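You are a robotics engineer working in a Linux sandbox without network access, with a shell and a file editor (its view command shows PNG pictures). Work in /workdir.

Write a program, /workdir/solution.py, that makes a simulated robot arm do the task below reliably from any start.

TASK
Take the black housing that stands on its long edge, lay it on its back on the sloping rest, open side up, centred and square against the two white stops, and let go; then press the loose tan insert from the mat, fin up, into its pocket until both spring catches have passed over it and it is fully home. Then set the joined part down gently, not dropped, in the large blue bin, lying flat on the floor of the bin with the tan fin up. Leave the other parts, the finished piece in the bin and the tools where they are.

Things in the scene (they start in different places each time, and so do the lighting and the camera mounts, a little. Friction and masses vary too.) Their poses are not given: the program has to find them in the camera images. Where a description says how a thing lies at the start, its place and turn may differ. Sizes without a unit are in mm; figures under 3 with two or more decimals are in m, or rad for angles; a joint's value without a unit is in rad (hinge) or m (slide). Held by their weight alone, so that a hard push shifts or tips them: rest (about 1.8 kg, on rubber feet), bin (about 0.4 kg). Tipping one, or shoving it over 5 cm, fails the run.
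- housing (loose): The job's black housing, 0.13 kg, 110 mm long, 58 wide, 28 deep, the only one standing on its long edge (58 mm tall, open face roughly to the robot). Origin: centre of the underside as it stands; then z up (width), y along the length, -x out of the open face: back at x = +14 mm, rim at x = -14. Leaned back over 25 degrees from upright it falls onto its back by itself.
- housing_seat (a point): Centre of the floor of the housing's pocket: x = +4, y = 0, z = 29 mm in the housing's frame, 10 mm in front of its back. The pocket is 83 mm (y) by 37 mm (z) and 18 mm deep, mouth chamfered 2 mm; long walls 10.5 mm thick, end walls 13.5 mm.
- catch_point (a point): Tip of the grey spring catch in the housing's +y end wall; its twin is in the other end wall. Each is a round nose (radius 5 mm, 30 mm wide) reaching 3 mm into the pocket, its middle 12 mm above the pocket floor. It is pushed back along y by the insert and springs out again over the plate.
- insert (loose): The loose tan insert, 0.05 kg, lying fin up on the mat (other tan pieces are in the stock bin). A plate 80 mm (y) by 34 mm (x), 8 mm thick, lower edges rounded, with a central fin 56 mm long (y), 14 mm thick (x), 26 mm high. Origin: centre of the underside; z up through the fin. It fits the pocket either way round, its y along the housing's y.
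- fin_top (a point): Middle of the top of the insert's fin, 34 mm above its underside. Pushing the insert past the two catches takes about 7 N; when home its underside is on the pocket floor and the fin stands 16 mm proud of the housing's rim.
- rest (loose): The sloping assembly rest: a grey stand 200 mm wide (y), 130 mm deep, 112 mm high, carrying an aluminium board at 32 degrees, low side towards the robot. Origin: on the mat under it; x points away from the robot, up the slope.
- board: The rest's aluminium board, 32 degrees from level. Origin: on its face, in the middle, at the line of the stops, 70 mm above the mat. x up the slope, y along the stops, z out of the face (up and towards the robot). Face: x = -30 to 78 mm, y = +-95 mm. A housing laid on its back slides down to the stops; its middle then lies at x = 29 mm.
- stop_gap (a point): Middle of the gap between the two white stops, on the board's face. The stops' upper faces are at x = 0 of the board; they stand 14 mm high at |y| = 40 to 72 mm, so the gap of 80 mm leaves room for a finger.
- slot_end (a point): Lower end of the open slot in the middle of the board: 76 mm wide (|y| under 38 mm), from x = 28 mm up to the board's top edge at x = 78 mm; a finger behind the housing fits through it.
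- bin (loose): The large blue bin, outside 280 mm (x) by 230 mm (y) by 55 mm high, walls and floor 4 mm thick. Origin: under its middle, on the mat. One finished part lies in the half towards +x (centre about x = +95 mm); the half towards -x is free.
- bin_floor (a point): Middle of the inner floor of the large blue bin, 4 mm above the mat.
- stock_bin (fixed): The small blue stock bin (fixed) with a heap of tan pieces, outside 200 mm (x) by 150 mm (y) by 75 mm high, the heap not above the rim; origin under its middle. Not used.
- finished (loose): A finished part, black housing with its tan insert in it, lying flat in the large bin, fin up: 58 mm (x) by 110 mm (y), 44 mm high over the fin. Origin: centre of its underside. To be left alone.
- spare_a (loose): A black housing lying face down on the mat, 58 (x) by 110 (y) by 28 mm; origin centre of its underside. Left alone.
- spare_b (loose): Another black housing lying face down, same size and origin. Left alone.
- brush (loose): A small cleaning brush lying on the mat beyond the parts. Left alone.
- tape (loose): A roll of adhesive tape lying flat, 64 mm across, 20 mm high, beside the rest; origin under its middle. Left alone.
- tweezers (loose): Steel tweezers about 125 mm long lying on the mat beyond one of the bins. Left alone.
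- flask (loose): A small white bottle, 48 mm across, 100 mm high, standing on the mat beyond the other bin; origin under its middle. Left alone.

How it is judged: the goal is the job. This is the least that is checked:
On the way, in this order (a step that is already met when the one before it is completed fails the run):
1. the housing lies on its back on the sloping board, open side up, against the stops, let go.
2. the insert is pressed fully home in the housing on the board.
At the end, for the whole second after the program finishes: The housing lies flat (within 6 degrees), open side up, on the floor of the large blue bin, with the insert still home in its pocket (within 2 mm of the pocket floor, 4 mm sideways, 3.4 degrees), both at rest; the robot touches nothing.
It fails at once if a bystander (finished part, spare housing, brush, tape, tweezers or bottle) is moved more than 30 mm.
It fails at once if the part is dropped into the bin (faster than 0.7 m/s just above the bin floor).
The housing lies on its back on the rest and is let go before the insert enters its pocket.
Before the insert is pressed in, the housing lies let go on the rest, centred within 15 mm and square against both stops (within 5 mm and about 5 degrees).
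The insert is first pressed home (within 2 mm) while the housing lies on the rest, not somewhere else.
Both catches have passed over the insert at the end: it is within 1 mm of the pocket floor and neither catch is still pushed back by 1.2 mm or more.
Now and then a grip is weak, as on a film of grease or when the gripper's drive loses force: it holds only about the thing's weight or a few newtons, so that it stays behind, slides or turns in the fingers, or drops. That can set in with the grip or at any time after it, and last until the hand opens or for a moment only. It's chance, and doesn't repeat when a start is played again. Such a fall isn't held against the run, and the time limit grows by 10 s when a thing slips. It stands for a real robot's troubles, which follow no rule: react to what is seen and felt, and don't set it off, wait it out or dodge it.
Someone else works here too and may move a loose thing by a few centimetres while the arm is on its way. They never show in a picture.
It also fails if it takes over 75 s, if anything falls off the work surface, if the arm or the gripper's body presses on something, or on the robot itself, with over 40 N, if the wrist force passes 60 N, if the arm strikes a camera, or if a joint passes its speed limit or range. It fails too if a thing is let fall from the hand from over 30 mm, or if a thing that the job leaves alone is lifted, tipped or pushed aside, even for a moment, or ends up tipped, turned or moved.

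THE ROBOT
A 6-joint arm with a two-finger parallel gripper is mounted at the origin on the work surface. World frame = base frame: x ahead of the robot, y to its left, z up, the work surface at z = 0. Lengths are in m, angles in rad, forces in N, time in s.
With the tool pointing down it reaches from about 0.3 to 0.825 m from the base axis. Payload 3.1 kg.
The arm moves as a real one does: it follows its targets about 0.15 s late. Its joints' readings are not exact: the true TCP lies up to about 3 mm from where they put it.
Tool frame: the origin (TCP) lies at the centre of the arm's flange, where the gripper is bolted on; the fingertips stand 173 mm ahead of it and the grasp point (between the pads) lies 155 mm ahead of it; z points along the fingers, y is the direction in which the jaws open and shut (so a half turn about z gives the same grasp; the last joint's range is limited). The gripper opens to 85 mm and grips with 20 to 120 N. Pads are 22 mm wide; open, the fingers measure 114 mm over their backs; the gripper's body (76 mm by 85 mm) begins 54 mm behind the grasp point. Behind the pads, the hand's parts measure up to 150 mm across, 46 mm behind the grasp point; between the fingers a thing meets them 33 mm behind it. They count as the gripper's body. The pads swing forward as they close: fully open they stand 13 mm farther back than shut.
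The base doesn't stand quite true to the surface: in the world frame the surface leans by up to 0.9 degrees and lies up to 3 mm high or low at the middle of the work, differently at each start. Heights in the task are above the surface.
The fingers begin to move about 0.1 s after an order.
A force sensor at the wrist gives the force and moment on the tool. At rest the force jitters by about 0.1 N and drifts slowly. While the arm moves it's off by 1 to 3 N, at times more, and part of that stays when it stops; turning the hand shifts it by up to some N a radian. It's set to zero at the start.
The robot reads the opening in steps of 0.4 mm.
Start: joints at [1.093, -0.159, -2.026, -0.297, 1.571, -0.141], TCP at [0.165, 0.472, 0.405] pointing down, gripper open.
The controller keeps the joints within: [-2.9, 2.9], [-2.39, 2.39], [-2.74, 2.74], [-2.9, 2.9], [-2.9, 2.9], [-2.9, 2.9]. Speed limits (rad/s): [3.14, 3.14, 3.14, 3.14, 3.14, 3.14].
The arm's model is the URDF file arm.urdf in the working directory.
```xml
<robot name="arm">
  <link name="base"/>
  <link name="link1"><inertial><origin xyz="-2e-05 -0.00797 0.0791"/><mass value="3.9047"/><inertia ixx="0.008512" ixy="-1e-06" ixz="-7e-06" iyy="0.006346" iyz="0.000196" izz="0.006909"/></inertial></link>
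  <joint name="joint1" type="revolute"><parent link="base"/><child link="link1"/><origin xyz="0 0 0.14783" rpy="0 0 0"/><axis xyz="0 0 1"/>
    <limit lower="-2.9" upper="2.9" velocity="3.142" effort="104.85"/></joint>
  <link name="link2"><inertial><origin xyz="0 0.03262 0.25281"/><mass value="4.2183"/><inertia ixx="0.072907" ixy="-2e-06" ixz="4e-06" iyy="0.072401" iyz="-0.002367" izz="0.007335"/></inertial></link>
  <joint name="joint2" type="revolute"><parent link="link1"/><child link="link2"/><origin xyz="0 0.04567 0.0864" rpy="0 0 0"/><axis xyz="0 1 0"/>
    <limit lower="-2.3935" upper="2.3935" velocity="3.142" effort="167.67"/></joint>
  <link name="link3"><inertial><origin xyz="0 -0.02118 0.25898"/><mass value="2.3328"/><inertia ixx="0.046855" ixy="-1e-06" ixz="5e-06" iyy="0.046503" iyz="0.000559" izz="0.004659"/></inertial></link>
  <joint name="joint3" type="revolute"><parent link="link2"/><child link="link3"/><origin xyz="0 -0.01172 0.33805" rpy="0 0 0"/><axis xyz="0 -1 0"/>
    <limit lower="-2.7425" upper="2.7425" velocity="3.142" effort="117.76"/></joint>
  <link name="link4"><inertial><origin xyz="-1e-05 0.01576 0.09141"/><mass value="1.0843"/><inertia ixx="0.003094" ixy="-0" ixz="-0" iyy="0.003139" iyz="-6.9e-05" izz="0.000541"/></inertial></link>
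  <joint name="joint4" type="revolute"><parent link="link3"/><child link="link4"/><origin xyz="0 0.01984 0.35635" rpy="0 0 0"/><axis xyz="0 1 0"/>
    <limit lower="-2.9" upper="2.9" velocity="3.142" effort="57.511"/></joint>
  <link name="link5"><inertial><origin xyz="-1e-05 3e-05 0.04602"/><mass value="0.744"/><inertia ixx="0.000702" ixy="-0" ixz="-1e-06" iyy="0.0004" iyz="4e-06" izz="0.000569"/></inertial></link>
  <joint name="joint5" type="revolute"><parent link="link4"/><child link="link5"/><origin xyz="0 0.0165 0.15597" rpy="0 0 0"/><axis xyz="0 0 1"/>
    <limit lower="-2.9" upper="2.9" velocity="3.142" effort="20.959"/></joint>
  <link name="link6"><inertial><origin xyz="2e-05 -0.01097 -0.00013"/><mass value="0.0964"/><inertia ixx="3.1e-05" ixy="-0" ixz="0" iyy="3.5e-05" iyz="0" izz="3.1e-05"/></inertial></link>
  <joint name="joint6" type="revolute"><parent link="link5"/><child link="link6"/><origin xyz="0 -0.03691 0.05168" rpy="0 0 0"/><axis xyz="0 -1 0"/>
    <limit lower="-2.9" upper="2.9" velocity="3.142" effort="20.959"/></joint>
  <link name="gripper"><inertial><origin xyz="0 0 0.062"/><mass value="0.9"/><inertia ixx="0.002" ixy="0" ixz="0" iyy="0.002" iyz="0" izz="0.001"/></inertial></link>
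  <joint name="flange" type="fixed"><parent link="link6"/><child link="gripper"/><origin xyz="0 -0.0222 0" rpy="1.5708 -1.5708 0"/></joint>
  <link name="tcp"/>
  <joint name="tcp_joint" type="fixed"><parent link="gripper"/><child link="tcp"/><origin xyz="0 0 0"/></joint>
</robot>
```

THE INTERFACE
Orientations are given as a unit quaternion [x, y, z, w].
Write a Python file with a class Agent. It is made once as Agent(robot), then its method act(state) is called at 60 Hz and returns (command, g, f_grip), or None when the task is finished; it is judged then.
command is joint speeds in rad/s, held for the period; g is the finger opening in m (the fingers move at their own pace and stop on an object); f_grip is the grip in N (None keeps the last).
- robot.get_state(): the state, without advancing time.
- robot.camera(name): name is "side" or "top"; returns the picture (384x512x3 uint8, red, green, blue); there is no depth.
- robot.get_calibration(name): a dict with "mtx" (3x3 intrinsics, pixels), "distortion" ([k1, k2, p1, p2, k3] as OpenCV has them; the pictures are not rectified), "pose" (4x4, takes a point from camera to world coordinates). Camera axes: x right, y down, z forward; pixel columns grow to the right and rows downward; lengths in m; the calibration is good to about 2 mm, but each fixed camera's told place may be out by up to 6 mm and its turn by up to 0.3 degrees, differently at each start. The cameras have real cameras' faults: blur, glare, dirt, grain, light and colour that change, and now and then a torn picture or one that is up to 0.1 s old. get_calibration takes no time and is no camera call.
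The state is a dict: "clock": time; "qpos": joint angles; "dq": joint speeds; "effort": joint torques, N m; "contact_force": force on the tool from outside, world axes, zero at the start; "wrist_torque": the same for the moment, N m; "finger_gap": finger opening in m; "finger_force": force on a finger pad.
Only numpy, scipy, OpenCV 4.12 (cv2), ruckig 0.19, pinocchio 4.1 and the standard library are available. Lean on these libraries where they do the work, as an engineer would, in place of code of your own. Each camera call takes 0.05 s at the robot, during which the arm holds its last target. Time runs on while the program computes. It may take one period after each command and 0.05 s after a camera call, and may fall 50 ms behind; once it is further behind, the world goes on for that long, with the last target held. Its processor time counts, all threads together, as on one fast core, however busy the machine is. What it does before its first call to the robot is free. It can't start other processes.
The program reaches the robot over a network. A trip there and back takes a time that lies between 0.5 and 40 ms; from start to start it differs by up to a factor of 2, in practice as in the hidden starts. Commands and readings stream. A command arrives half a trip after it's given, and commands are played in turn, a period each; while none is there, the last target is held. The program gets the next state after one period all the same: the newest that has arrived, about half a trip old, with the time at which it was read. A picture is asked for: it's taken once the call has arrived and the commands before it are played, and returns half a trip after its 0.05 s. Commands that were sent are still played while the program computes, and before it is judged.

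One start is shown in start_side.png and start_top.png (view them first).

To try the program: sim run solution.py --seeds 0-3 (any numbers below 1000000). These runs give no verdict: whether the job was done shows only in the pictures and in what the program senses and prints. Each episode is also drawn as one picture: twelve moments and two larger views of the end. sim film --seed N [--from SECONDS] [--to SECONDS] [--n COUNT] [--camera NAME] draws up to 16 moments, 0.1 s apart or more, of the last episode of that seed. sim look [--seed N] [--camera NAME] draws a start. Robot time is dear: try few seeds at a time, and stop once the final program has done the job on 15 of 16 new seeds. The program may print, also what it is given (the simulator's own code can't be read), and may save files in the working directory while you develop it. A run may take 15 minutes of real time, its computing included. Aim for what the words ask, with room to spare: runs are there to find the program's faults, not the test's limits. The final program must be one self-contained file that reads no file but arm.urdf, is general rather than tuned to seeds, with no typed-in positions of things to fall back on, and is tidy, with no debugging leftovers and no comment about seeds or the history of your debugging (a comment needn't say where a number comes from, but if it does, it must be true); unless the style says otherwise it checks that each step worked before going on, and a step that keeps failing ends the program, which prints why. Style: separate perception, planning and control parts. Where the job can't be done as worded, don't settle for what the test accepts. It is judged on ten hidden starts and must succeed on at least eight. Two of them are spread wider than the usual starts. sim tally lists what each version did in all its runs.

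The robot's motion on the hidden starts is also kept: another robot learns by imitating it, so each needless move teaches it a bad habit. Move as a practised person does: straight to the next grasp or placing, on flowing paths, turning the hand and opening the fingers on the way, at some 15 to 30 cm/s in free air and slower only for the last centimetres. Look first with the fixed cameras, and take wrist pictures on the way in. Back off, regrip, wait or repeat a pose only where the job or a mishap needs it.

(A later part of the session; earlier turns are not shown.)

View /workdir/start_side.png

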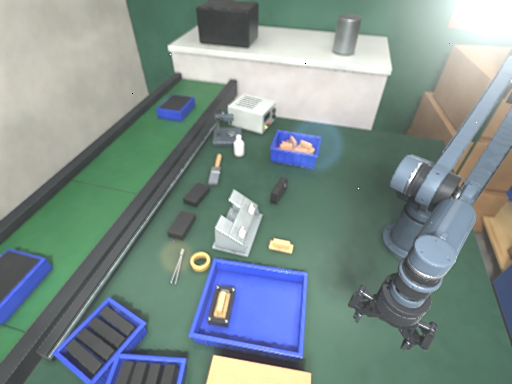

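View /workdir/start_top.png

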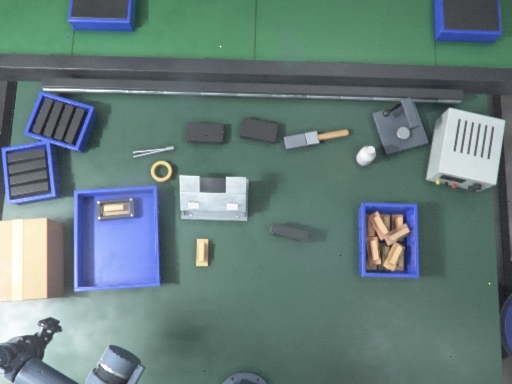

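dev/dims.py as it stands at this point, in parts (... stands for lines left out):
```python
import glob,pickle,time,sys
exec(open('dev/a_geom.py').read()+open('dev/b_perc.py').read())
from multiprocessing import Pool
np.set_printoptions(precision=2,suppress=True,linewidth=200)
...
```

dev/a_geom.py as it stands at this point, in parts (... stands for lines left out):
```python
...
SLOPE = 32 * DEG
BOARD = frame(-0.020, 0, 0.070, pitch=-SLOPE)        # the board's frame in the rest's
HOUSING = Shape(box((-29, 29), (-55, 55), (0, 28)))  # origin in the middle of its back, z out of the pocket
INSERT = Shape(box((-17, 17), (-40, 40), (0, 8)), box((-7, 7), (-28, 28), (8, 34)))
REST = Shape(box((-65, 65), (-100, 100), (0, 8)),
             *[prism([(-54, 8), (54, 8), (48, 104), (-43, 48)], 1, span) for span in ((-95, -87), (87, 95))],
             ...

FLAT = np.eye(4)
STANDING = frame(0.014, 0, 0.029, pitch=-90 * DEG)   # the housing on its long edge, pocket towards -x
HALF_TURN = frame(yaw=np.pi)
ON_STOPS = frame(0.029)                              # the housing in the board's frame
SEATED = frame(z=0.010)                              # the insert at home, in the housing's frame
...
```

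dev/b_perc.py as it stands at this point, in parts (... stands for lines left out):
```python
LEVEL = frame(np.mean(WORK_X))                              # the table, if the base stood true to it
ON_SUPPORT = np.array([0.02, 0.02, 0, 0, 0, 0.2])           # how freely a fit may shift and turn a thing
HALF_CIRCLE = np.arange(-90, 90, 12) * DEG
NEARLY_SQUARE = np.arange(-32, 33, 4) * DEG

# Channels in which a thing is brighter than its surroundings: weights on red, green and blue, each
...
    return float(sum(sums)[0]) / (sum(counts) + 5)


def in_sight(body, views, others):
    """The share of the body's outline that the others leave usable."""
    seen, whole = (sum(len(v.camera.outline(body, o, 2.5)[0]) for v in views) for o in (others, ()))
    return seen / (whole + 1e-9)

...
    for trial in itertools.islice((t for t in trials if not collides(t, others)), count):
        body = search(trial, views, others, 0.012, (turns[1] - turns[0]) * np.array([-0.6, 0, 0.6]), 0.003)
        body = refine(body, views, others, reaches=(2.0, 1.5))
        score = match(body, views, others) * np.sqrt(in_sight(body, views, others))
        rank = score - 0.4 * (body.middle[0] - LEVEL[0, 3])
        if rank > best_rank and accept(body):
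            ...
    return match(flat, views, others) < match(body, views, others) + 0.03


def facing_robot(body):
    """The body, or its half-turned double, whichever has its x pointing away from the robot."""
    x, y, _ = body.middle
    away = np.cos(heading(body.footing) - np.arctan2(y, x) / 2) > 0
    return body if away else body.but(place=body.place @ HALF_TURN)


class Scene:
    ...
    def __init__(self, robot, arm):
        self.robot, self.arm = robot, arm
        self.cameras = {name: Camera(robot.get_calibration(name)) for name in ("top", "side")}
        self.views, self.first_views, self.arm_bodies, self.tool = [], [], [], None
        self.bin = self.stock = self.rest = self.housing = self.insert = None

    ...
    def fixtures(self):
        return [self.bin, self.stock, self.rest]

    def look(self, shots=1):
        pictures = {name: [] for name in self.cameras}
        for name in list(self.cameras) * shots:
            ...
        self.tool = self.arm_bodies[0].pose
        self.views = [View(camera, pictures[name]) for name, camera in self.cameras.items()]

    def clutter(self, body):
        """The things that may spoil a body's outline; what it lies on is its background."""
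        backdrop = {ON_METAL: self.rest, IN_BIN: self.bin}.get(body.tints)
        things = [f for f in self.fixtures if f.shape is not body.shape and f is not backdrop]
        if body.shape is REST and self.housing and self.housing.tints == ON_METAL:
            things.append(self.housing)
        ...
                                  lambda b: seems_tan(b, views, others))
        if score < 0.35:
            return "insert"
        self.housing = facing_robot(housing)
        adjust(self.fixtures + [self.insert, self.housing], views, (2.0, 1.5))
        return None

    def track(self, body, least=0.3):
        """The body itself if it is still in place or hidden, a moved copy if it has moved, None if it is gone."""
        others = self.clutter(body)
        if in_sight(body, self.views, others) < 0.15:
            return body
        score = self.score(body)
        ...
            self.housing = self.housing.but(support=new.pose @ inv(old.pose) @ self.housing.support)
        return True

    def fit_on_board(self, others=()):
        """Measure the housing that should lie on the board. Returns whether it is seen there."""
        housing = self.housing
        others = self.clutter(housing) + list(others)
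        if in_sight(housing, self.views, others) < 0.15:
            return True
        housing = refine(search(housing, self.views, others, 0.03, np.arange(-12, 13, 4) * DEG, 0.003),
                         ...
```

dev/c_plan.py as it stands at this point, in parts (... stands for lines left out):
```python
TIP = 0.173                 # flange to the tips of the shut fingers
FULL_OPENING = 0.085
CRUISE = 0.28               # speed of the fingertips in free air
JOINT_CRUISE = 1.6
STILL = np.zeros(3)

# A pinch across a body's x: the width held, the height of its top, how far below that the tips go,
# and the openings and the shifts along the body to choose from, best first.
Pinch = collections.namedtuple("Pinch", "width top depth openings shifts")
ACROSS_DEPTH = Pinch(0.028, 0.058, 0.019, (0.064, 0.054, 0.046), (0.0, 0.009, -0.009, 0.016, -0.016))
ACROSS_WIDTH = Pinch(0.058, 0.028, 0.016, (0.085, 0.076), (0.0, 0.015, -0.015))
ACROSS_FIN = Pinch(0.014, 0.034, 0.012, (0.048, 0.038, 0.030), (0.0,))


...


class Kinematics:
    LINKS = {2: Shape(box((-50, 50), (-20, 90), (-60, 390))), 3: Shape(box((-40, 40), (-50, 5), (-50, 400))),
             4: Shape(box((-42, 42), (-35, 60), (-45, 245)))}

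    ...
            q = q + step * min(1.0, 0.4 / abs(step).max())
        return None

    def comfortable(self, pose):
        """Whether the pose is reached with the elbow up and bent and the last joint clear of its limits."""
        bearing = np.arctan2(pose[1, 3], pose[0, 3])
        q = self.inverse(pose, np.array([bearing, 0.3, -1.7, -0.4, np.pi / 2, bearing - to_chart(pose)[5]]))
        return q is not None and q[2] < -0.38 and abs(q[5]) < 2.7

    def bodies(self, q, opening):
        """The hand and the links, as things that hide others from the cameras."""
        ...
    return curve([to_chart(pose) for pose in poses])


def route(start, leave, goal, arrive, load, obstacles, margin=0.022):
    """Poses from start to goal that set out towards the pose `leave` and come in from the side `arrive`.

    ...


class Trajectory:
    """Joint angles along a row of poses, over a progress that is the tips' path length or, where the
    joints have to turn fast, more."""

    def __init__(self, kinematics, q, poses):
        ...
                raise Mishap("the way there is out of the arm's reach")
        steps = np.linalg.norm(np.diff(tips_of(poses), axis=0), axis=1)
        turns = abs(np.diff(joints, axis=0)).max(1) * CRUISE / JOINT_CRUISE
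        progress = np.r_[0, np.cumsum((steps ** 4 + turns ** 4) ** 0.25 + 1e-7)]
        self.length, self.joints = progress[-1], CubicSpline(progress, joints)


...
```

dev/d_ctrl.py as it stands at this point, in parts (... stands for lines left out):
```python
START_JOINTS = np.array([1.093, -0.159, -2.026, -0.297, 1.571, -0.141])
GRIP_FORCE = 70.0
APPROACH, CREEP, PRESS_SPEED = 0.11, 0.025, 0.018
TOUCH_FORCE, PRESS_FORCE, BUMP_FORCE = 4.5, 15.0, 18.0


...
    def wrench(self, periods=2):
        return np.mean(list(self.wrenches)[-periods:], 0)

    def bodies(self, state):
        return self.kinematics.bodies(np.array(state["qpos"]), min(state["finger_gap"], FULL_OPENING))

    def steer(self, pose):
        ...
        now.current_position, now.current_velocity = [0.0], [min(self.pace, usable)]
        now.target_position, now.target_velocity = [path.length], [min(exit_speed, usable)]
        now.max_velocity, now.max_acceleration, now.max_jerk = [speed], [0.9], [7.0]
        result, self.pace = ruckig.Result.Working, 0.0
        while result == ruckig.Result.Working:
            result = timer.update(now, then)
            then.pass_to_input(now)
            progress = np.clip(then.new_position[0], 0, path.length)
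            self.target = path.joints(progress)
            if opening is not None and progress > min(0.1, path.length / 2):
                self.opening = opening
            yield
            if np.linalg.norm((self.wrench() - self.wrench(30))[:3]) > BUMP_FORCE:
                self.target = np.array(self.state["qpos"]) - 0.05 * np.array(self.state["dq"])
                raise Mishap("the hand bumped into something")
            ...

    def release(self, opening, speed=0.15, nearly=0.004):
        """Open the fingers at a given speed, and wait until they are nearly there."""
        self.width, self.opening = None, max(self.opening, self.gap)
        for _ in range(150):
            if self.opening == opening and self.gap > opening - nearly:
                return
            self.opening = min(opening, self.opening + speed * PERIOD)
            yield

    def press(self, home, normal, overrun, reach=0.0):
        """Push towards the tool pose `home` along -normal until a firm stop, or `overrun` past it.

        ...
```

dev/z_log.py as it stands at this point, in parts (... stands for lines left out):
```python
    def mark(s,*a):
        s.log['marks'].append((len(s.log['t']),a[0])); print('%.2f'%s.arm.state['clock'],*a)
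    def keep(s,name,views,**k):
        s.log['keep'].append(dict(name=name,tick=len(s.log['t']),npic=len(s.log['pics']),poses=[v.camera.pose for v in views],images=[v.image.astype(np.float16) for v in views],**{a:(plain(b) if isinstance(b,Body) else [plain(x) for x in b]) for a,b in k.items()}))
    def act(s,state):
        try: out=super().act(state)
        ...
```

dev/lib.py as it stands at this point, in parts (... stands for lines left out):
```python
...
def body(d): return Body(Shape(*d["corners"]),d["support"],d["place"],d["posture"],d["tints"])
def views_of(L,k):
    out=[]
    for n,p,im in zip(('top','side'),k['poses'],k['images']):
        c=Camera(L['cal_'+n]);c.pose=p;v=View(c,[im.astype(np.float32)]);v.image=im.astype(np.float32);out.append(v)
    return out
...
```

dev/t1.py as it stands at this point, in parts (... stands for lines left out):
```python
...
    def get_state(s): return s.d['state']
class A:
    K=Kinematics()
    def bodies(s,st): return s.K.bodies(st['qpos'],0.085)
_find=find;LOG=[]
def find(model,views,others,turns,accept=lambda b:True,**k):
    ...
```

```bash
cd /workdir; python - <<'E'
s=open('dev/a_geom.py').read()
s=s.replace('''INSERT = Shape''','''POCKET_WALLS = Shape(*[box(span, (-55, 55), (0, 28)) for span in ((-29, -19.5), (19.5, 29))],
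                     *[box((-29, 29), span, (0, 28)) for span in ((-55, -42.5), (42.5, 55))])
SCREWS = box((-23.5, 23.5), (-49, 49), (28,))        # bright heads in the corners of the open face
INSERT = Shape''')
open('dev/a_geom.py','w').write(s)

s=open('dev/b_perc.py').read()
a=s.index('    def look(self');b=s.index('    def clutter')
s=s[:a]+'''    def look(self, shots=1, at=None):
        """Take pictures; if they are wanted for one body, only with the cameras that the arm leaves it to."""
        cameras = self.cameras
        if at is not None:
            arm = self.arm.bodies(self.arm.target)
            useful = {name: c for name, c in cameras.items() if in_sight(at, [c], arm) > 0.3}
            cameras = useful or cameras
        pictures = {name: [] for name in cameras}
        for name in list(cameras) * shots:
            pictures[name].append(self.robot.camera(name))
        self.arm_bodies = self.arm.bodies(self.robot.get_state()["qpos"])
        self.tool = self.arm_bodies[0].pose
        self.views = [View(camera, pictures[name]) for name, camera in cameras.items()]

    def sees(self, body, others):
        return in_sight(body, [view.camera for view in self.views], others) > 0.15

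'''+s[b:]
s=s.replace('''def in_sight(body, views, others):''','''def in_sight(body, cameras, others):''').replace("sum(len(v.camera.outline(body, o, 2.5)[0]) for v in views)","sum(len(c.outline(body, o, 2.5)[0]) for c in cameras)")
s=s.replace("np.sqrt(in_sight(body, views, others))","np.sqrt(in_sight(body, [view.camera for view in views], others))")
s=s.replace("if in_sight(body, self.views, others) < 0.15:","if not self.sees(body, others):").replace("if in_sight(housing, self.views, others) < 0.15:","if not self.sees(housing, others):")
s=s.replace('''def facing_robot(body):
    """The body, or its half-turned double, whichever has its x pointing away from the robot."""
    x, y, _ = body.middle
    away = np.cos(heading(body.footing) - np.arctan2(y, x) / 2) > 0
    return body if away else body.but(place=body.place @ HALF_TURN)
''','''def shows_screws(housing, view, others):
    """Whether the screw heads of the open face are seen where the housing's pose puts them."""
    screws = apply(housing.pose, SCREWS)
    screws = screws[~view.camera.hidden(screws, others)]
    if len(screws) < 2:
        return True
    inward = apply(housing.pose, SCREWS * (1, 0.7, 1))
    around = np.array(list(itertools.product((-1.0, -0.5, 0.0, 0.5, 1.0), repeat=2))) * 0.9
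    light = view.channel("light")[0]
    heads = sample(light, view.camera.project(screws)[:, None] + around).max(1)
    return np.median(heads) > 0.2 + np.median(sample(light, view.camera.project(inward)[None]))


def headed(body, direction):
    """The body or its half-turned double, whichever has its x nearer to the direction."""
    return body if np.cos(heading(body.footing) - direction) > 0 else body.but(place=body.place @ HALF_TURN)
''')
s=s.replace("        self.housing = facing_robot(housing)\n","        self.housing = headed(housing, np.arctan2(*housing.middle[1::-1]) / 2)\n")
s=s.replace('''        adjust(self.fixtures + [self.insert, self.housing], views, (2.0, 1.5))
''','''        adjust(self.fixtures + [self.insert, self.housing], views, (2.0, 1.5))
        self.first_places = {HOUSING: self.housing.middle, INSERT: self.insert.middle}
''').replace("self.views, self.first_views, self.arm_bodies, self.tool = [], [], [], None","self.views, self.arm_bodies, self.tool = [], [], None\n        self.first_views, self.first_places = [], {}")
a=s.index('    def fit_on_board')
s=s[:a]+'''    def on_board(self, housing):
        """The housing as measured on the board; one that lies at the stops takes its place from them."""
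        housing = headed(housing, heading(self.board))
        x, y = housing.place[:2, 3]
        if abs(x - ON_STOPS[0, 3] + 0.002) < 0.006 and abs(heading(housing.place)) < 4 * DEG:
            return housing.but(place=frame(0, y) @ ON_STOPS)
        return housing

    def fit_on_board(self, others=()):
        """Measure the housing that should lie on the board. Returns whether it is seen there."""
        others = self.clutter(self.housing) + list(others)
        if not self.sees(self.housing, others):
            return True
        housing = refine(self.housing, self.views, others)
        if match(housing, self.views, others) < 0.55:
            found = search(self.housing, self.views, others, 0.03, np.arange(-12, 13, 4) * DEG, 0.003)
            housing = max(housing, refine(found, self.views, others), key=lambda b: match(b, self.views, others))
        if match(housing, self.views, others) < 0.28:
            return False
        self.housing = self.on_board(housing)
        return True

    def fit_in_hand(self, held):
        """Measure a held body, whose support is the plane between the pads.

        Returns it (None if it is not seen) and whether it has slid or turned in the fingers.
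        """
        held, others = held.but(support=self.tool @ held.support), self.arm_bodies
        fitted = refine(held, self.views, others, np.array([0.005, 0.004, 0.004, 0.005, 0.005, 0.03]), (3, 2, 1.5, 1.5))
        score, slipped = match(fitted, self.views, others), False
        if score < 0.6:
            slid = search(held, self.views, others, 0.018, np.arange(-40, 41, 5) * DEG, 0.003)
            slid = refine(slid, self.views, others, np.array([0.004, 0.004, 0.004, 0.005, 0.005, 0.05]))
            if match(slid, self.views, others) > max(score + 0.15, 0.45):
                fitted, score, slipped = slid, match(slid, self.views, others), True
        return (fitted.but(support=inv(self.tool) @ fitted.support) if score > 0.25 else None), slipped

    def insert_in(self, housing):
        """The insert, if it is seen in or on the housing's pocket."""
        others = self.arm_bodies + [housing.but(shape=POCKET_WALLS)]
        freedom = np.array([0.002, 0.003, 0.002, 0.03, 0.03, 0.05])
        trials = [refine(Body(INSERT, housing.pose, frame(z=z) @ SEATED, tints=TAN), self.views, others, freedom)
                  for z in (0.0, 0.013, RIM_HEIGHT)]
        best = max(trials, key=lambda body: match(body, self.views, others))
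        return best if match(best, self.views, others) > 0.45 and seems_tan(best, self.views, others) else None

    def novelty(self, body):
        """How much better the body matches now than at the start, which tells the parts from bystanders."""
        if np.linalg.norm(body.middle - self.first_places[body.shape]) < 0.06:
            return self.score(body)
        return self.score(body) - max(0.0, match(body, self.first_views, self.clutter(body)))

    def candidates(self, model, seems):
        """The best match for a fallen part on the mat."""
        others = self.clutter(model)
        _, body = find(model, self.views, others, HALF_CIRCLE if model.posture is not ON_SIDE else FULL_CIRCLE,
                       lambda b: seems(b, self.views, others) and self.novelty(b) > 0.25, count=9)
        return [body] if body else []

    def best_on(self, model, radius):
        others = self.clutter(model)
        return refine(search(model, self.views, others, radius, HALF_CIRCLE), self.views, others)

    def find_housing(self):
        """Look for the housing wherever it may have fallen. Returns whether it was found."""
        found = [self.best_on(Body(HOUSING, self.board, ON_STOPS, tints=ON_METAL), 0.06)]
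        for posture in (FLAT, STANDING):
            found += self.candidates(Body(HOUSING, self.table, posture=posture, tints=ON_MAT), seems_black)
            found.append(self.best_on(Body(HOUSING, self.bin_floor, BIN_PLACE, posture, IN_BIN), 0.085))
        best = max(found, key=self.novelty)
        if self.novelty(best) < 0.3 or not self.sees(best, self.arm_bodies):
            return False
        self.housing = self.on_board(best) if best.tints == ON_METAL else headed(best, heading(self.housing.footing))
        return True

    def find_insert(self):
        """Look for the loose insert wherever it may have fallen. Returns whether it was found."""
        found = [self.best_on(Body(INSERT, support, place, tints=TAN), 0.08)
                 for support, place in ((self.board, ON_STOPS), (self.housing.pose @ frame(z=0.028), FLAT))]
        found = [body for body in found if seems_tan(body, self.views, self.arm_bodies)]
        for posture in (FLAT, ON_SIDE):
            found += self.candidates(Body(INSERT, self.table, posture=posture, tints=TAN), seems_tan)
        best = max(found, key=self.novelty, default=None)
        if best is None or self.novelty(best) < 0.4:
            return False
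        self.insert = best
        return True
'''
s=s.replace("NEARLY_SQUARE =","FULL_CIRCLE = np.arange(-180, 180, 12) * DEG\nNEARLY_SQUARE =")
s=s.replace('''        things = [f for f in self.fixtures if f.shape is not body.shape and f is not backdrop]''','''        things = [f for f in self.fixtures if f.shape is not body.shape and f is not backdrop]''')
open('dev/b_perc.py','w').write(s)

s=open('dev/a_geom.py').read()
s=s.replace("HALF_TURN =","ON_SIDE = frame(-0.012, 0, 0.0187, pitch=111 * DEG)  # the insert fallen over, fin towards +x\nHALF_TURN =")
open('dev/a_geom.py','w').write(s)

s=open('dev/c_plan.py').read()
s=s.replace("3: Shape(box((-40, 40), (-50, 5), (-50, 400)))","3: Shape(box((-42, 42), (-75, 50), (-50, 400)))")
s=s.replace("(0.085, 0.076), (0.0, 0.015, -0.015))","(0.085, 0.076), (0.0, 0.012, -0.012, 0.022, -0.022))").replace("Pinch(0.014, 0.034, 0.012,","Pinch(0.014, 0.034, 0.011,")
s=s.replace('''        progress = np.r_[0, np.cumsum((steps ** 4 + turns ** 4) ** 0.25 + 1e-7)]
''','''        tangents = np.diff(tips_of(poses), axis=0) / (steps[:, None] + 1e-9)
        bends = np.linalg.norm(np.gradient(tangents, axis=0), axis=1)
        corners = gaussian_filter1d(CRUISE * np.sqrt(bends * steps / CORNERING), 1.5, mode="nearest")
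        progress = np.r_[0, np.cumsum((steps ** 4 + turns ** 4 + corners ** 4) ** 0.25 + 1e-7)]
''').replace("JOINT_CRUISE = 1.6\n","JOINT_CRUISE = 1.6\nCORNERING = 1.3             # sideways acceleration in bends\n")
s=s.replace('''path length or, where the
    joints have to turn fast, more."""''','''path length, or more
    where the path bends or the joints have to turn fast."""''')
s=s.replace("obstacles, margin=0.022)","obstacles, margin=0.028)")
s+='''

def vantage(kinematics, cameras, now, spot, tried):
    """A tool pose near the spot from which the arm hides least of it, away from the poses tried."""
    probe, options = Body(Shape(box((-80, 80), (-80, 80), (0, 50))), frame(*spot[:2])), []
    for angle in np.arange(0, 360, 30) * DEG:
        x, y = spot[:2] + 0.2 * np.array([np.cos(angle), np.sin(angle)])
        pose = from_chart(np.array([[x, y, 0.19, 0, 0, np.clip(to_chart(now)[5], -np.pi / 2, np.pi / 2)]]))[0]
        q = kinematics.solve(pose)
        if q is not None and 0.3 < np.hypot(x, y) < 0.68 and x > 0.15:
            arm = kinematics.bodies(q, FULL_OPENING)
            repeats = sum(np.linalg.norm(tips_of(pose) - tips_of(other)) < 0.2 for other in tried)
            options.append((in_sight(probe, cameras, arm) - repeats - 0.2 * np.hypot(x, y), angle, pose))
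    return max(options)[2] if options else shifted(now, 0.05 * UP)
'''
s=s.replace('''    def comfortable(self, pose):
        """Whether the pose is reached with the elbow up and bent and the last joint clear of its limits."""''','''    def solve(self, pose):
        """Joint angles for the pose with the elbow up and bent and the last joint clear of its limits."""''').replace("        return q is not None and q[2] < -0.38 and abs(q[5]) < 2.7\n","""        return q if q is not None and q[2] < -0.38 and abs(q[5]) < 2.7 else None

    def comfortable(self, pose):
        return self.solve(pose) is not None
""")
open('dev/c_plan.py','w').write(s)

s=open('dev/d_ctrl.py').read()
s=s.replace('''    def bodies(self, state):
        return self.kinematics.bodies(np.array(state["qpos"]), min(state["finger_gap"], FULL_OPENING))''','''    def bodies(self, q):
        return self.kinematics.bodies(np.array(q), self.gap)''')
s=s.replace("progress = np.clip(then.new_position[0], 0, path.length)","progress = then.new_position[0]")
s=s.replace('''            if np.linalg.norm((self.wrench() - self.wrench(30))[:3]) > BUMP_FORCE:''','''            if np.linalg.norm(self.wrench(3)[:3]) > limit:''')
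s=s.replace("        result, self.pace = ruckig.Result.Working, 0.0\n","        result, self.pace = ruckig.Result.Working, 0.0\n        limit = max(BUMP_FORCE, np.linalg.norm(self.wrench()[:3]) + 10)\n")
s=s.replace("4.5, 15.0, 18.0","4.5, 15.0, 20.0").replace("maxlen=30","maxlen=10")
s=s.replace('''            self.opening = min(opening, self.opening + speed * PERIOD)
            yield
''','''            self.opening = min(opening, self.opening + speed * PERIOD)
            yield
        raise Mishap("the fingers do not open")
''')
s=s.replace("self.width, self.opening = None, max(self.opening, self.gap)","self.width, self.opening = None, min(opening, max(self.opening, self.gap))")
open('dev/d_ctrl.py','w').write(s)
E
cat > dev/e_job.py <<'E'


# ------------------------------------------------------------------------------------------------
# The job
# ------------------------------------------------------------------------------------------------
HOVER = 0.05                # height above a grasp or a placing from which the last look is taken
MAX_MISHAPS = 5


class Agent:
    def __init__(self, robot):
        self.arm = Arm()
        self.kinematics = self.arm.kinematics
        self.scene = Scene(robot, self.arm)
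        self.held = None            # the body in the hand, in the tool frame
        self.taken_at = None        # the tool pose at which it was picked up
        self.way_out = None         # the pose towards which the next journey sets out
        self.in_pocket = False      # the insert lies in the housing's pocket
        self.joined = False         # and is pressed home
        self.script = self.job()

    def act(self, state):
        self.arm.sense(state)
        try:
            next(self.script)
        except StopIteration:
            return None
        except Failure as reason:
            print(f"Giving up: {reason}.")
            return None
        return self.arm.command()

    def mark(self, *a):  #D
        pass  #D
  #D
    def keep(self, *a, **k):  #D
        pass  #D
  #D
    def job(self):
        for _ in range(4):
            missing = self.scene.survey()
            if not missing:
                break
            yield from self.arm.wait(0.5)
        else:
            raise Failure(f"the {missing} cannot be found in the pictures")
        yield
        for attempt in range(MAX_MISHAPS + 1):
            try:
                if attempt:
                    yield from self.recover()
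                yield from self.remaining_steps()
                return
            except Mishap as mishap:
                print(f"At {self.arm.state['clock']:.1f} s: {mishap}.")
        raise Failure("a step keeps going wrong")

    def remaining_steps(self):
        scene = self.scene
        if scene.housing.posture is STANDING or not (self.joined or self.housing_ready()):
            yield from self.lay_housing()
        if not self.joined:
            yield from self.fit_insert()
            yield from self.regrip()
        elif scene.housing.tints == IN_BIN:
            return
        else:
            yield from self.pick("housing", ACROSS_WIDTH, self.in_bin)
        yield from self.deliver()

    # Where things have to go, as tool poses for a held body

    def on_rest(self, held, now):
        return tool_for(self.kinematics, self.scene.board @ frame(0.004) @ ON_STOPS, held, now)

    def leaning_on_rest(self, held, _now):
        return plan_lean(self.kinematics, self.scene.board, held, 0.028)

    def at_home(self, held, now):
        return tool_for(self.kinematics, self.scene.housing.pose @ SEATED, held, now)

    def in_bin(self, held, now):
        return tool_for(self.kinematics, self.scene.bin_floor @ BIN_PLACE, held, now)

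    # Moves that the steps share

    def obstacles(self, target=None):
        scene = self.scene
        loose = [scene.housing] + ([] if self.in_pocket else [scene.insert])
        loose = [body for body in loose if body is not target and not (self.held and body.shape is self.held.shape)]
        return [scene.bin.but(shape=BIN_WALLS), scene.stock, scene.rest] + loose

    def travel(self, goal, arrive, exit_speed=0.0, opening=None):
        """Go to the goal in one sweep, clear of everything."""
        arm = self.arm
        load = skin(hand_shape(arm.gap if opening is None else opening))
        if self.held:
            load = np.r_[load, apply(self.held.pose, skin(self.held.shape))]
        poses, self.way_out = route(arm.aim, self.way_out, goal, arrive, load, self.obstacles()), None
        yield from arm.follow(poses, exit_speed=exit_speed, opening=opening)

    def move_over(self, goal):
        """Go after a thing that has been moved."""
        self.arm.pace = 0.0
        yield from self.arm.follow(through(self.arm.aim, goal), 1.5 * APPROACH)

    def pick(self, name, pinch, destination, check=None):
        """Fetch the housing or the insert. Just above it, look whether it is still there, and call check."""
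        arm, scene = self.arm, self.scene

        def plan(body):
            def effort(pose):
                return turn_needed(arm.aim, pose) + 0.9 * turn_needed(pose, destination(in_hand(body, pose), pose))
            return plan_pinch(self.kinematics, body, pinch, self.obstacles(body), effort)

        body = getattr(scene, name)
        grasp, opening = plan(body)
        self.mark('to ' + name)  #D
        yield from self.travel(grasp @ frame(z=-HOVER), -0.04 * grasp[:3, 2], APPROACH, opening)
        for _ in range(4):
            scene.look(at=None if check else body)
            if check:
                check()
            seen = scene.track(body)
            self.keep('pick', scene.views, held=body, B=scene.fixtures, arm=scene.arm_bodies)  #D
            self.mark('looked', len(scene.views), '%.2f' % scene.score(body), None if seen is None else seen.middle - body.middle)  #D
            if seen is None:
                raise Mishap(f"the {name} is no longer where it was")
            if seen is body:
                break
            body = seen
            setattr(scene, name, body)
            grasp, arm.opening = plan(body)
            yield from self.move_over(grasp @ frame(z=-HOVER))
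        yield from self.take(body, pinch, grasp, in_hand(body, grasp))

    def take(self, body, pinch, grasp, held):
        arm = self.arm
        self.way_out = grasp @ frame(z=-HOVER)
        yield from arm.follow(through(arm.aim, grasp), APPROACH)
        yield from arm.pinch(pinch.width)
        self.mark('pinched', arm.gap, (arm.pose[:3, 3] - grasp[:3, 3]) / MM)  #D
        self.held, self.taken_at = held, grasp

    def set_down(self, tool, up):
        """Lower what is held onto its place, the last of the way by feel."""
        arm = self.arm
        yield from arm.follow(through(arm.aim, shifted(tool, 0.028 * up), shifted(tool, 0.014 * up)), APPROACH, CREEP)
        self.mark('creep')  #D
        if not (yield from arm.touch(-up, 0.034)):
            raise Mishap("the part did not touch down where it should")
        self.mark('touch', (arm.pose[:3, 3] - tool[:3, 3]) / MM)  #D
        self.held = None

    # The steps

    def housing_ready(self):
        """Whether the housing lies on the board, centred and square against the stops."""
        housing = self.scene.housing
        x, y = (housing.place @ inv(ON_STOPS))[:2, 3]
        square = abs(x) < 0.004 and abs(heading(housing.place)) < 4 * DEG
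        return housing.tints == ON_METAL and square and abs(y) < 0.012

    def check_housing(self):
        self.scene.track_fixture("rest")
        self.keep('onboard', self.scene.views, held=self.scene.housing, B=self.scene.fixtures, arm=self.scene.arm_bodies)  #D
        if not self.scene.fit_on_board() or not self.housing_ready():
            raise Mishap("the housing does not lie square against the stops")
        self.mark('on board', twist_of(self.scene.housing.place)[:2] * 1000, '%.2f' % self.scene.score(self.scene.housing))  #D

    def lay_housing(self):
        """Lay the housing on the board.

        A standing one is held across its depth and stood above the stops, leaning back past its balance;
        the back finger then lowers it as it opens into the slot.
        """
        arm, scene = self.arm, self.scene
        standing = scene.housing.posture is STANDING
        destination = self.leaning_on_rest if standing else self.on_rest
        up = UP if standing else scene.board[:3, 2]

        def above_rest():
            return righted(destination(self.held, arm.aim), HOVER * up, 3 * DEG * standing)

        pinch = ACROSS_WIDTH if not standing else ACROSS_DEPTH._replace(depth=0.013) if self.in_pocket else ACROSS_DEPTH
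        yield from self.pick("housing", pinch, destination)
        yield from self.travel(above_rest(), 0.025 * up)
        scene.look()
        if scene.track_fixture("rest"):
            yield from self.move_over(above_rest())
            scene.look()
        seen, slipped = scene.fit_in_hand(self.held.but(tints=ON_METAL))
        self.keep('inhand', scene.views, held=self.held.but(support=scene.tool @ self.held.support), B=scene.fixtures, arm=scene.arm_bodies)  #D
        self.mark('housing in hand', slipped, None if seen is None else twist_of(seen.place) * 1000)  #D
        if slipped:
            self.held = seen
        tool = destination(self.held, arm.aim)
        lean = np.arccos(-tool[2, 2])
        self.mark('lean', round(lean / DEG))  #D
        yield from self.set_down(tool, up)
        scene.housing = Body(HOUSING, scene.board, ON_STOPS, tints=ON_METAL)
        if self.in_pocket and not self.joined:
            scene.insert = scene.insert.but(support=scene.housing.pose)
        if standing and lean < 31 * DEG:
            # Too upright to be sure that it falls back: the front finger tips it over.
            yield from arm.release(0.040, 0.08)
            back = np.cross(scene.board[:3, 1], -tool[:3, 2])
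            yield from arm.follow(through(arm.aim, righted(arm.aim, 0.016 * back - 0.003 * UP, 5 * DEG)), APPROACH)
        yield from arm.release(FULL_OPENING, 0.09)
        self.way_out = righted(arm.aim, -0.045 * arm.aim[:3, 2], 10 * DEG * standing)

    def align_insert(self):
        """Bring the insert over the pocket and measure the two in the same pictures, so that the errors
        of the cameras and of the grasp drop out."""
        arm, scene = self.arm, self.scene

        def over_pocket():
            return shifted(self.at_home(self.held, arm.aim), (RIM_HEIGHT + 0.02) * scene.board[:3, 2])

        yield from self.travel(over_pocket(), 0.035 * scene.board[:3, 2])
        for _ in range(3):
            yield from arm.settle()
            scene.look(2)
            scene.track_fixture("rest")
            self.keep('insert', scene.views, held=self.held.but(support=scene.tool @ self.held.support), B=scene.fixtures + [scene.housing], arm=scene.arm_bodies)  #D
            seen, _ = scene.fit_in_hand(self.held)
            if seen is None or not scene.fit_on_board([seen.but(support=scene.tool @ seen.support)]):
                raise Mishap("the insert or the housing is not seen over the rest")
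            self.held = seen
            self.mark('insert in hand', twist_of(seen.place) * 1000, twist_of(scene.housing.place)[:2] * 1000)  #D
            goal = over_pocket()
            if np.linalg.norm(tips_of(goal) - tips_of(arm.aim)) < 0.014 and turn_between(goal, arm.aim) < 5 * DEG:
                return
            yield from self.move_over(goal)

    def fit_insert(self):
        """Press the insert home: past the catches to a firm stop at the depth of the pocket's floor."""
        arm, scene = self.arm, self.scene
        yield from self.pick("insert", ACROSS_FIN, self.at_home, self.check_housing)
        if not self.in_pocket:
            yield from self.align_insert()
        home, board = self.at_home(self.held, arm.aim), scene.board[:3, :3]
        for _ in range(4):
            # If the fin slides in the fingers, their tips come down on the plate and push it home.
            height, contact = yield from arm.press(home, board[:, 2], 0.021, self.held.pose[2, 3] - TIP)
            self.mark('pressed', height, contact @ board / MM, (tips_of(arm.pose) - tips_of(home)) @ board / MM)  #D
            if height is None:
                self.way_out = arm.aim @ frame(z=-HOVER)
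                raise Mishap("the insert met no firm stop")
            if height < 0.008:
                self.in_pocket = self.joined = True
                self.held = None
                return
            # It stands on the rim: lift it off, and try again away from where it touched.
            home = shifted(home, board @ (-0.003 * np.clip(contact @ board / (0.017, 0.04, 1), -1, 1)))
            yield from arm.follow(through(arm.aim, shifted(home, (height + 0.007) * board[:, 2])), APPROACH)
            yield from arm.settle()
        self.way_out = arm.aim @ frame(z=-HOVER)
        raise Mishap("the insert does not enter the pocket")

    def regrip(self):
        """Change the grip from the fin to the housing, which the catches alone would not carry."""
        arm, housing = self.arm, self.scene.housing
        normal = housing.pose[:3, 2]
        grasp, opening = plan_pinch(self.kinematics, housing, ACROSS_WIDTH, [self.scene.stock],
                                    lambda pose: turn_needed(arm.aim, pose))
        held, offset = in_hand(housing, grasp), tips_of(arm.pose) - tips_of(grasp)
        grasp = shifted(grasp, offset - (offset @ normal) * normal)
        clear = max(0.006, ACROSS_WIDTH.depth + 0.016 - offset @ normal)
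        arm.width, arm.opening = None, ACROSS_FIN.width + 0.006
        yield from arm.wait(0.1)
        yield from arm.follow(through(arm.aim, shifted(arm.aim, clear * normal)), APPROACH)
        yield from arm.release(opening, 1.0, nearly=0.025)
        yield from self.take(housing, ACROSS_WIDTH, grasp, held)

    def deliver(self):
        """Set the joined part down in the free half of the bin, and look that it lies there."""
        arm, scene = self.arm, self.scene

        def above_bin():
            return shifted(self.in_bin(self.held, arm.aim), 0.075 * UP)

        yield from self.travel(above_bin(), 0.035 * UP, APPROACH)
        scene.look(at=scene.bin)
        self.keep('bin', scene.views, held=self.held.but(support=scene.tool @ self.held.support), B=scene.fixtures, arm=scene.arm_bodies)  #D
        if scene.track_fixture("bin"):
            yield from self.move_over(above_bin())
        yield from self.set_down(self.in_bin(self.held, arm.aim), UP)
        scene.housing = Body(HOUSING, scene.bin_floor, BIN_PLACE, tints=IN_BIN)
        yield from arm.release(FULL_OPENING, nearly=0.012)
        yield from arm.follow(through(arm.aim, shifted(arm.aim, 0.11 * UP)))
        scene.look()
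        self.keep('end', scene.views, held=scene.housing, B=scene.fixtures, arm=scene.arm_bodies)  #D
        if not scene.joined_in_bin():
            raise Mishap("the joined part is not seen lying in the bin")

    def recover(self):
        """Put back what is still held, draw aside, and find out where the parts are now."""
        arm, scene = self.arm, self.scene
        arm.pace = 0.0
        if self.held and not arm.lost:
            up = -self.taken_at[:3, 2]
            yield from self.travel(shifted(self.taken_at, HOVER * up), 0.02 * up)
            yield from self.set_down(self.taken_at, up)
            yield from arm.release(min(arm.gap + 0.025, FULL_OPENING))
        self.held, arm.width = None, None
        spot, tried = tips_of(arm.pose), []
        for _ in range(3):
            self.way_out = arm.aim @ frame(z=-0.04)
            tried.append(vantage(self.kinematics, list(scene.cameras.values()), arm.aim, spot, tried))
            yield from self.travel(tried[-1], STILL)
            scene.look(2)
            self.keep('recover', scene.views, held=scene.housing, B=scene.fixtures, arm=scene.arm_bodies)  #D
            missing = self.take_stock()
            self.mark('stock', missing, scene.housing.tints, scene.housing.middle, scene.housing.posture is STANDING, scene.insert.middle, scene.insert.posture is ON_SIDE, self.in_pocket, self.joined)  #D
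            if not missing:
                return
        raise Failure(missing)

    def take_stock(self):
        """Work out from the last pictures how far the job has got. Returns what is amiss, if anything."""
        scene = self.scene
        scene.track_fixture("rest")
        scene.track_fixture("bin")
        if not scene.find_housing():
            return "the housing cannot be found lying in a way that it can be picked up"
        if scene.housing.posture is STANDING and self.joined:
            self.in_pocket = self.joined = not scene.find_insert()
            return None
        insert = None if scene.housing.posture is STANDING else scene.insert_in(scene.housing)
        if insert:
            scene.insert, offset = insert, (inv(SEATED) @ insert.place)[:3, 3]
            self.joined = self.joined and offset[2] < 0.006
            self.in_pocket = self.joined or (offset[2] < 0.016 and np.hypot(*offset[:2]) < 0.004)
            return None
        if scene.housing.posture is FLAT and not shows_screws(scene.housing, scene.views[0], scene.arm_bodies):
            return "the housing has fallen face down"
        self.in_pocket = self.joined = False
        if not scene.find_insert():
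            return "the insert cannot be found"
        return "the insert has fallen on its side" if scene.insert.posture is ON_SIDE else None
E
cat >> dev/b_perc.py <<'E'

    def joined_in_bin(self):
        """Whether the housing is seen where it was set down in the bin, with the insert in it."""
        others = self.clutter(self.housing)
        housing = refine(search(self.housing, self.views, others, 0.02, (0.0,)), self.views, others)
        return self.score(housing) > 0.3 and self.insert_in(housing) is not None
E
python - <<'E'
s=open('/workdir/dev/z_log.py').read()
s=s.replace("poses=[v.camera.pose for v in views],","poses=[v.camera.pose for v in views],names=[n for v in views for n,c in s.scene.cameras.items() if c is v.camera],")
open('/workdir/dev/z_log.py','w').write(s)
s=open('/workdir/dev/lib.py').read()
s=s.replace("zip(('top','side'),k","zip(k.get('names',('top','side')),k")
open('/workdir/dev/lib.py','w').write(s)
s=open('/workdir/dev/t1.py').read()
s=s.replace("def bodies(s,st): return s.K.bodies(st['qpos'],0.085)","def bodies(s,q): return s.K.bodies(q,0.085)")
open('/workdir/dev/t1.py','w').write(s)
E
bash dev/go.sh 20-27
```

```text
seed 20: ran (2.11 s, 0.47 s of it while the program computed)
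  peaks (forces smoothed over 0.04 s; joint_speed as a share of its limit): {'wrist_N': 0.04, 'joint_speed': 0.0}
  printed:
    Traceback (most recent call last):
      File "/workdir/dev/trial.py", line 1525, in act
        try: out=super().act(state)
                 ~~~~~~~~~~~^^^^^^^
      File "/workdir/dev/trial.py", line 1186, in act
        next(self.script)
        ~~~~^^^^^^^^^^^^^
      File "/workdir/dev/trial.py", line 1213, in job
        yield from self.remaining_steps()
      File "/workdir/dev/trial.py", line 1222, in remaining_steps
        yield from self.lay_housing()
      File "/workdir/dev/trial.py", line 1347, in lay_housing
        yield from self.pick("housing", pinch, destination)
      File "/workdir/dev/trial.py", line 1278, in pick
        grasp, opening = plan(body)
                         ~~~~^^^^^^
      File "/workdir/dev/trial.py", line 1275, in plan
        return plan_pinch(self.kinematics, body, pinch, self.obstacles(body), effort)
      File "/workdir/dev/trial.py", line 933, in plan_pinch
        pose = min(poses, key=effort)
      File "/workdir/dev/trial.py", line 1274, in effort
        return turn_needed(arm.aim, pose) + 0.9 * turn_needed(pose, destination(in_hand(body, pose), pose))
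                                                  ~~~~~~~~~~~^^^^^^^^^^^^^^^^^^^^^^^^^^^^^^^^^^^^^^^^^^^^^^
      File "/workdir/dev/trial.py", line 857, in turn_needed
        return abs(to_chart(a)[5] - to_chart(b)[5])
                                    ~~~~~~~~^^^
      File "/workdir/dev/trial.py", line 832, in to_chart
        axis = np.cross(UP, -pose[:3, 2])
                             ~~~~^^^^^^^
    TypeError: tuple indices must be integers or slices, not tuple
    
    dev/runs/r2214292.pkl
seed 21: ran (2.38 s, 0.72 s of it while the program computed)
  peaks (forces smoothed over 0.04 s; joint_speed as a share of its limit): {'wrist_N': 0.03, 'joint_speed': 0.0}
  printed:
    Traceback (most recent call last):
      File "/workdir/dev/trial.py", line 1525, in act
        try: out=super().act(state)
                 ~~~~~~~~~~~^^^^^^^
      File "/workdir/dev/trial.py", line 1186, in act
        next(self.script)
        ~~~~^^^^^^^^^^^^^
      File "/workdir/dev/trial.py", line 1213, in job
        yield from self.remaining_steps()
      File "/workdir/dev/trial.py", line 1222, in remaining_steps
        yield from self.lay_housing()
      File "/workdir/dev/trial.py", line 1347, in lay_housing
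        yield from self.pick("housing", pinch, destination)
      File "/workdir/dev/trial.py", line 1278, in pick
        grasp, opening = plan(body)
                         ~~~~^^^^^^
      File "/workdir/dev/trial.py", line 1275, in plan
        return plan_pinch(self.kinematics, body, pinch, self.obstacles(body), effort)
      File "/workdir/dev/trial.py", line 933, in plan_pinch
        pose = min(poses, key=effort)
      File "/workdir/dev/trial.py", line 1274, in effort
        return turn_needed(arm.aim, pose) + 0.9 * turn_needed(pose, destination(in_hand(body, pose), pose))
                                                  ~~~~~~~~~~~^^^^^^^^^^^^^^^^^^^^^^^^^^^^^^^^^^^^^^^^^^^^^^
      File "/workdir/dev/trial.py", line 857, in turn_needed
        return abs(to_chart(a)[5] - to_chart(b)[5])
                                    ~~~~~~~~^^^
      File "/workdir/dev/trial.py", line 832, in to_chart
        axis = np.cross(UP, -pose[:3, 2])
                             ~~~~^^^^^^^
    TypeError: tuple indices must be integers or slices, not tuple
    
    dev/runs/r2214279.pkl
seed 22: ran (2.14 s, 0.5 s of it while the program computed)
  peaks (forces smoothed over 0.04 s; joint_speed as a share of its limit): {'wrist_N': 0.05, 'joint_speed': 0.0}
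  printed:
    Traceback (most recent call last):
      File "/workdir/dev/trial.py", line 1525, in act
        try: out=super().act(state)
                 ~~~~~~~~~~~^^^^^^^
      File "/workdir/dev/trial.py", line 1186, in act
        next(self.script)
        ~~~~^^^^^^^^^^^^^
      File "/workdir/dev/trial.py", line 1213, in job
        yield from self.remaining_steps()
      File "/workdir/dev/trial.py", line 1222, in remaining_steps
        yield from self.lay_housing()
      File "/workdir/dev/trial.py", line 1347, in lay_housing
        yield from self.pick("housing", pinch, destination)
      File "/workdir/dev/trial.py", line 1278, in pick
        grasp, opening = plan(body)
                         ~~~~^^^^^^
      File "/workdir/dev/trial.py", line 1275, in plan
        return plan_pinch(self.kinematics, body, pinch, self.obstacles(body), effort)
      File "/workdir/dev/trial.py", line 933, in plan_pinch
        pose = min(poses, key=effort)
      File "/workdir/dev/trial.py", line 1274, in effort
        return turn_needed(arm.aim, pose) + 0.9 * turn_needed(pose, destination(in_hand(body, pose), pose))
                                                  ~~~~~~~~~~~^^^^^^^^^^^^^^^^^^^^^^^^^^^^^^^^^^^^^^^^^^^^^^
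      File "/workdir/dev/trial.py", line 857, in turn_needed
        return abs(to_chart(a)[5] - to_chart(b)[5])
                                    ~~~~~~~~^^^
      File "/workdir/dev/trial.py", line 832, in to_chart
        axis = np.cross(UP, -pose[:3, 2])
                             ~~~~^^^^^^^
    TypeError: tuple indices must be integers or slices, not tuple
    
    dev/runs/r2214278.pkl
seed 23: ran (2.34 s, 0.68 s of it while the program computed)
  peaks (forces smoothed over 0.04 s; joint_speed as a share of its limit): {'wrist_N': 0.04, 'joint_speed': 0.0}
  printed:
    Traceback (most recent call last):
      File "/workdir/dev/trial.py", line 1525, in act
        try: out=super().act(state)
                 ~~~~~~~~~~~^^^^^^^
      File "/workdir/dev/trial.py", line 1186, in act
        next(self.script)
        ~~~~^^^^^^^^^^^^^
      File "/workdir/dev/trial.py", line 1213, in job
        yield from self.remaining_steps()
      File "/workdir/dev/trial.py", line 1222, in remaining_steps
        yield from self.lay_housing()
      File "/workdir/dev/trial.py", line 1347, in lay_housing
        yield from self.pick("housing", pinch, destination)
      File "/workdir/dev/trial.py", line 1278, in pick
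        grasp, opening = plan(body)
                         ~~~~^^^^^^
      File "/workdir/dev/trial.py", line 1275, in plan
        return plan_pinch(self.kinematics, body, pinch, self.obstacles(body), effort)
      File "/workdir/dev/trial.py", line 933, in plan_pinch
        pose = min(poses, key=effort)
      File "/workdir/dev/trial.py", line 1274, in effort
        return turn_needed(arm.aim, pose) + 0.9 * turn_needed(pose, destination(in_hand(body, pose), pose))
                                                  ~~~~~~~~~~~^^^^^^^^^^^^^^^^^^^^^^^^^^^^^^^^^^^^^^^^^^^^^^
      File "/workdir/dev/trial.py", line 857, in turn_needed
        return abs(to_chart(a)[5] - to_chart(b)[5])
                                    ~~~~~~~~^^^
      File "/workdir/dev/trial.py", line 832, in to_chart
        axis = np.cross(UP, -pose[:3, 2])
                             ~~~~^^^^^^^
    TypeError: tuple indices must be integers or slices, not tuple
    
    dev/runs/r2214271.pkl
seed 24: ran (2.02 s, 0.38 s of it while the program computed)
  peaks (forces smoothed over 0.04 s; joint_speed as a share of its limit): {'wrist_N': 0.04, 'joint_speed': 0.0}
  printed:
    Traceback (most recent call last):
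      File "/workdir/dev/trial.py", line 1525, in act
        try: out=super().act(state)
                 ~~~~~~~~~~~^^^^^^^
      File "/workdir/dev/trial.py", line 1186, in act
        next(self.script)
        ~~~~^^^^^^^^^^^^^
      File "/workdir/dev/trial.py", line 1213, in job
        yield from self.remaining_steps()
      File "/workdir/dev/trial.py", line 1222, in remaining_steps
        yield from self.lay_housing()
      File "/workdir/dev/trial.py", line 1347, in lay_housing
        yield from self.pick("housing", pinch, destination)
      File "/workdir/dev/trial.py", line 1278, in pick
        grasp, opening = plan(body)
                         ~~~~^^^^^^
      File "/workdir/dev/trial.py", line 1275, in plan
        return plan_pinch(self.kinematics, body, pinch, self.obstacles(body), effort)
      File "/workdir/dev/trial.py", line 933, in plan_pinch
        pose = min(poses, key=effort)
      File "/workdir/dev/trial.py", line 1274, in effort
        return turn_needed(arm.aim, pose) + 0.9 * turn_needed(pose, destination(in_hand(body, pose), pose))
                                                  ~~~~~~~~~~~^^^^^^^^^^^^^^^^^^^^^^^^^^^^^^^^^^^^^^^^^^^^^^
      File "/workdir/dev/trial.py", line 857, in turn_needed
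        return abs(to_chart(a)[5] - to_chart(b)[5])
                                    ~~~~~~~~^^^
      File "/workdir/dev/trial.py", line 832, in to_chart
        axis = np.cross(UP, -pose[:3, 2])
                             ~~~~^^^^^^^
    TypeError: tuple indices must be integers or slices, not tuple
    
    dev/runs/r2214439.pkl
seed 25: ran (2.38 s, 0.73 s of it while the program computed)
  peaks (forces smoothed over 0.04 s; joint_speed as a share of its limit): {'wrist_N': 0.03, 'joint_speed': 0.0}
  printed:
    Traceback (most recent call last):
      File "/workdir/dev/trial.py", line 1525, in act
        try: out=super().act(state)
                 ~~~~~~~~~~~^^^^^^^
      File "/workdir/dev/trial.py", line 1186, in act
        next(self.script)
        ~~~~^^^^^^^^^^^^^
      File "/workdir/dev/trial.py", line 1213, in job
        yield from self.remaining_steps()
      File "/workdir/dev/trial.py", line 1222, in remaining_steps
        yield from self.lay_housing()
      File "/workdir/dev/trial.py", line 1347, in lay_housing
        yield from self.pick("housing", pinch, destination)
      File "/workdir/dev/trial.py", line 1278, in pick
        grasp, opening = plan(body)
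                         ~~~~^^^^^^
      File "/workdir/dev/trial.py", line 1275, in plan
        return plan_pinch(self.kinematics, body, pinch, self.obstacles(body), effort)
      File "/workdir/dev/trial.py", line 933, in plan_pinch
        pose = min(poses, key=effort)
      File "/workdir/dev/trial.py", line 1274, in effort
        return turn_needed(arm.aim, pose) + 0.9 * turn_needed(pose, destination(in_hand(body, pose), pose))
                                                  ~~~~~~~~~~~^^^^^^^^^^^^^^^^^^^^^^^^^^^^^^^^^^^^^^^^^^^^^^
      File "/workdir/dev/trial.py", line 857, in turn_needed
        return abs(to_chart(a)[5] - to_chart(b)[5])
                                    ~~~~~~~~^^^
      File "/workdir/dev/trial.py", line 832, in to_chart
        axis = np.cross(UP, -pose[:3, 2])
                             ~~~~^^^^^^^
    TypeError: tuple indices must be integers or slices, not tuple
    
    dev/runs/r2214463.pkl
seed 26: ran (2.52 s, 0.88 s of it while the program computed)
  peaks (forces smoothed over 0.04 s; joint_speed as a share of its limit): {'wrist_N': 0.08, 'joint_speed': 0.0}
  printed:
    Traceback (most recent call last):
      File "/workdir/dev/trial.py", line 1525, in act
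        try: out=super().act(state)
                 ~~~~~~~~~~~^^^^^^^
      File "/workdir/dev/trial.py", line 1186, in act
        next(self.script)
        ~~~~^^^^^^^^^^^^^
      File "/workdir/dev/trial.py", line 1213, in job
        yield from self.remaining_steps()
      File "/workdir/dev/trial.py", line 1222, in remaining_steps
        yield from self.lay_housing()
      File "/workdir/dev/trial.py", line 1347, in lay_housing
        yield from self.pick("housing", pinch, destination)
      File "/workdir/dev/trial.py", line 1278, in pick
        grasp, opening = plan(body)
                         ~~~~^^^^^^
      File "/workdir/dev/trial.py", line 1275, in plan
        return plan_pinch(self.kinematics, body, pinch, self.obstacles(body), effort)
      File "/workdir/dev/trial.py", line 933, in plan_pinch
        pose = min(poses, key=effort)
      File "/workdir/dev/trial.py", line 1274, in effort
        return turn_needed(arm.aim, pose) + 0.9 * turn_needed(pose, destination(in_hand(body, pose), pose))
                                                  ~~~~~~~~~~~^^^^^^^^^^^^^^^^^^^^^^^^^^^^^^^^^^^^^^^^^^^^^^
      File "/workdir/dev/trial.py", line 857, in turn_needed
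        return abs(to_chart(a)[5] - to_chart(b)[5])
                                    ~~~~~~~~^^^
      File "/workdir/dev/trial.py", line 832, in to_chart
        axis = np.cross(UP, -pose[:3, 2])
                             ~~~~^^^^^^^
    TypeError: tuple indices must be integers or slices, not tuple
    
    dev/runs/r2214477.pkl
seed 27: ran (1.84 s, 0.18 s of it while the program computed)
  peaks (forces smoothed over 0.04 s; joint_speed as a share of its limit): {'wrist_N': 0.05, 'joint_speed': 0.0}
  printed:
    Traceback (most recent call last):
      File "/workdir/dev/trial.py", line 1525, in act
        try: out=super().act(state)
                 ~~~~~~~~~~~^^^^^^^
      File "/workdir/dev/trial.py", line 1186, in act
        next(self.script)
        ~~~~^^^^^^^^^^^^^
      File "/workdir/dev/trial.py", line 1213, in job
        yield from self.remaining_steps()
      File "/workdir/dev/trial.py", line 1222, in remaining_steps
        yield from self.lay_housing()
      File "/workdir/dev/trial.py", line 1347, in lay_housing
        yield from self.pick("housing", pinch, destination)
      File "/workdir/dev/trial.py", line 1278, in pick
        grasp, opening = plan(body)
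                         ~~~~^^^^^^
      File "/workdir/dev/trial.py", line 1275, in plan
        return plan_pinch(self.kinematics, body, pinch, self.obstacles(body), effort)
      File "/workdir/dev/trial.py", line 933, in plan_pinch
        pose = min(poses, key=effort)
      File "/workdir/dev/trial.py", line 1274, in effort
        return turn_needed(arm.aim, pose) + 0.9 * turn_needed(pose, destination(in_hand(body, pose), pose))
                                                  ~~~~~~~~~~~^^^^^^^^^^^^^^^^^^^^^^^^^^^^^^^^^^^^^^^^^^^^^^
      File "/workdir/dev/trial.py", line 857, in turn_needed
        return abs(to_chart(a)[5] - to_chart(b)[5])
                                    ~~~~~~~~^^^
      File "/workdir/dev/trial.py", line 832, in to_chart
        axis = np.cross(UP, -pose[:3, 2])
                             ~~~~^^^^^^^
    TypeError: tuple indices must be integers or slices, not tuple
    
    dev/runs/r2214460.pkl
seed 20 drawn, picture: /workdir/pics/film_33_20.png
seed 21 drawn, picture: /workdir/pics/film_33_21.png
seed 22 drawn, picture: /workdir/pics/film_33_22.png
seed 23 drawn, picture: /workdir/pics/film_33_23.png
seed 24 drawn, picture: /workdir/pics/film_33_24.png
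seed 25 drawn, picture: /workdir/pics/film_33_25.png
seed 26 drawn, picture: /workdir/pics/film_33_26.png
seed 27 drawn, picture: /workdir/pics/film_33_27.png
8 run
```

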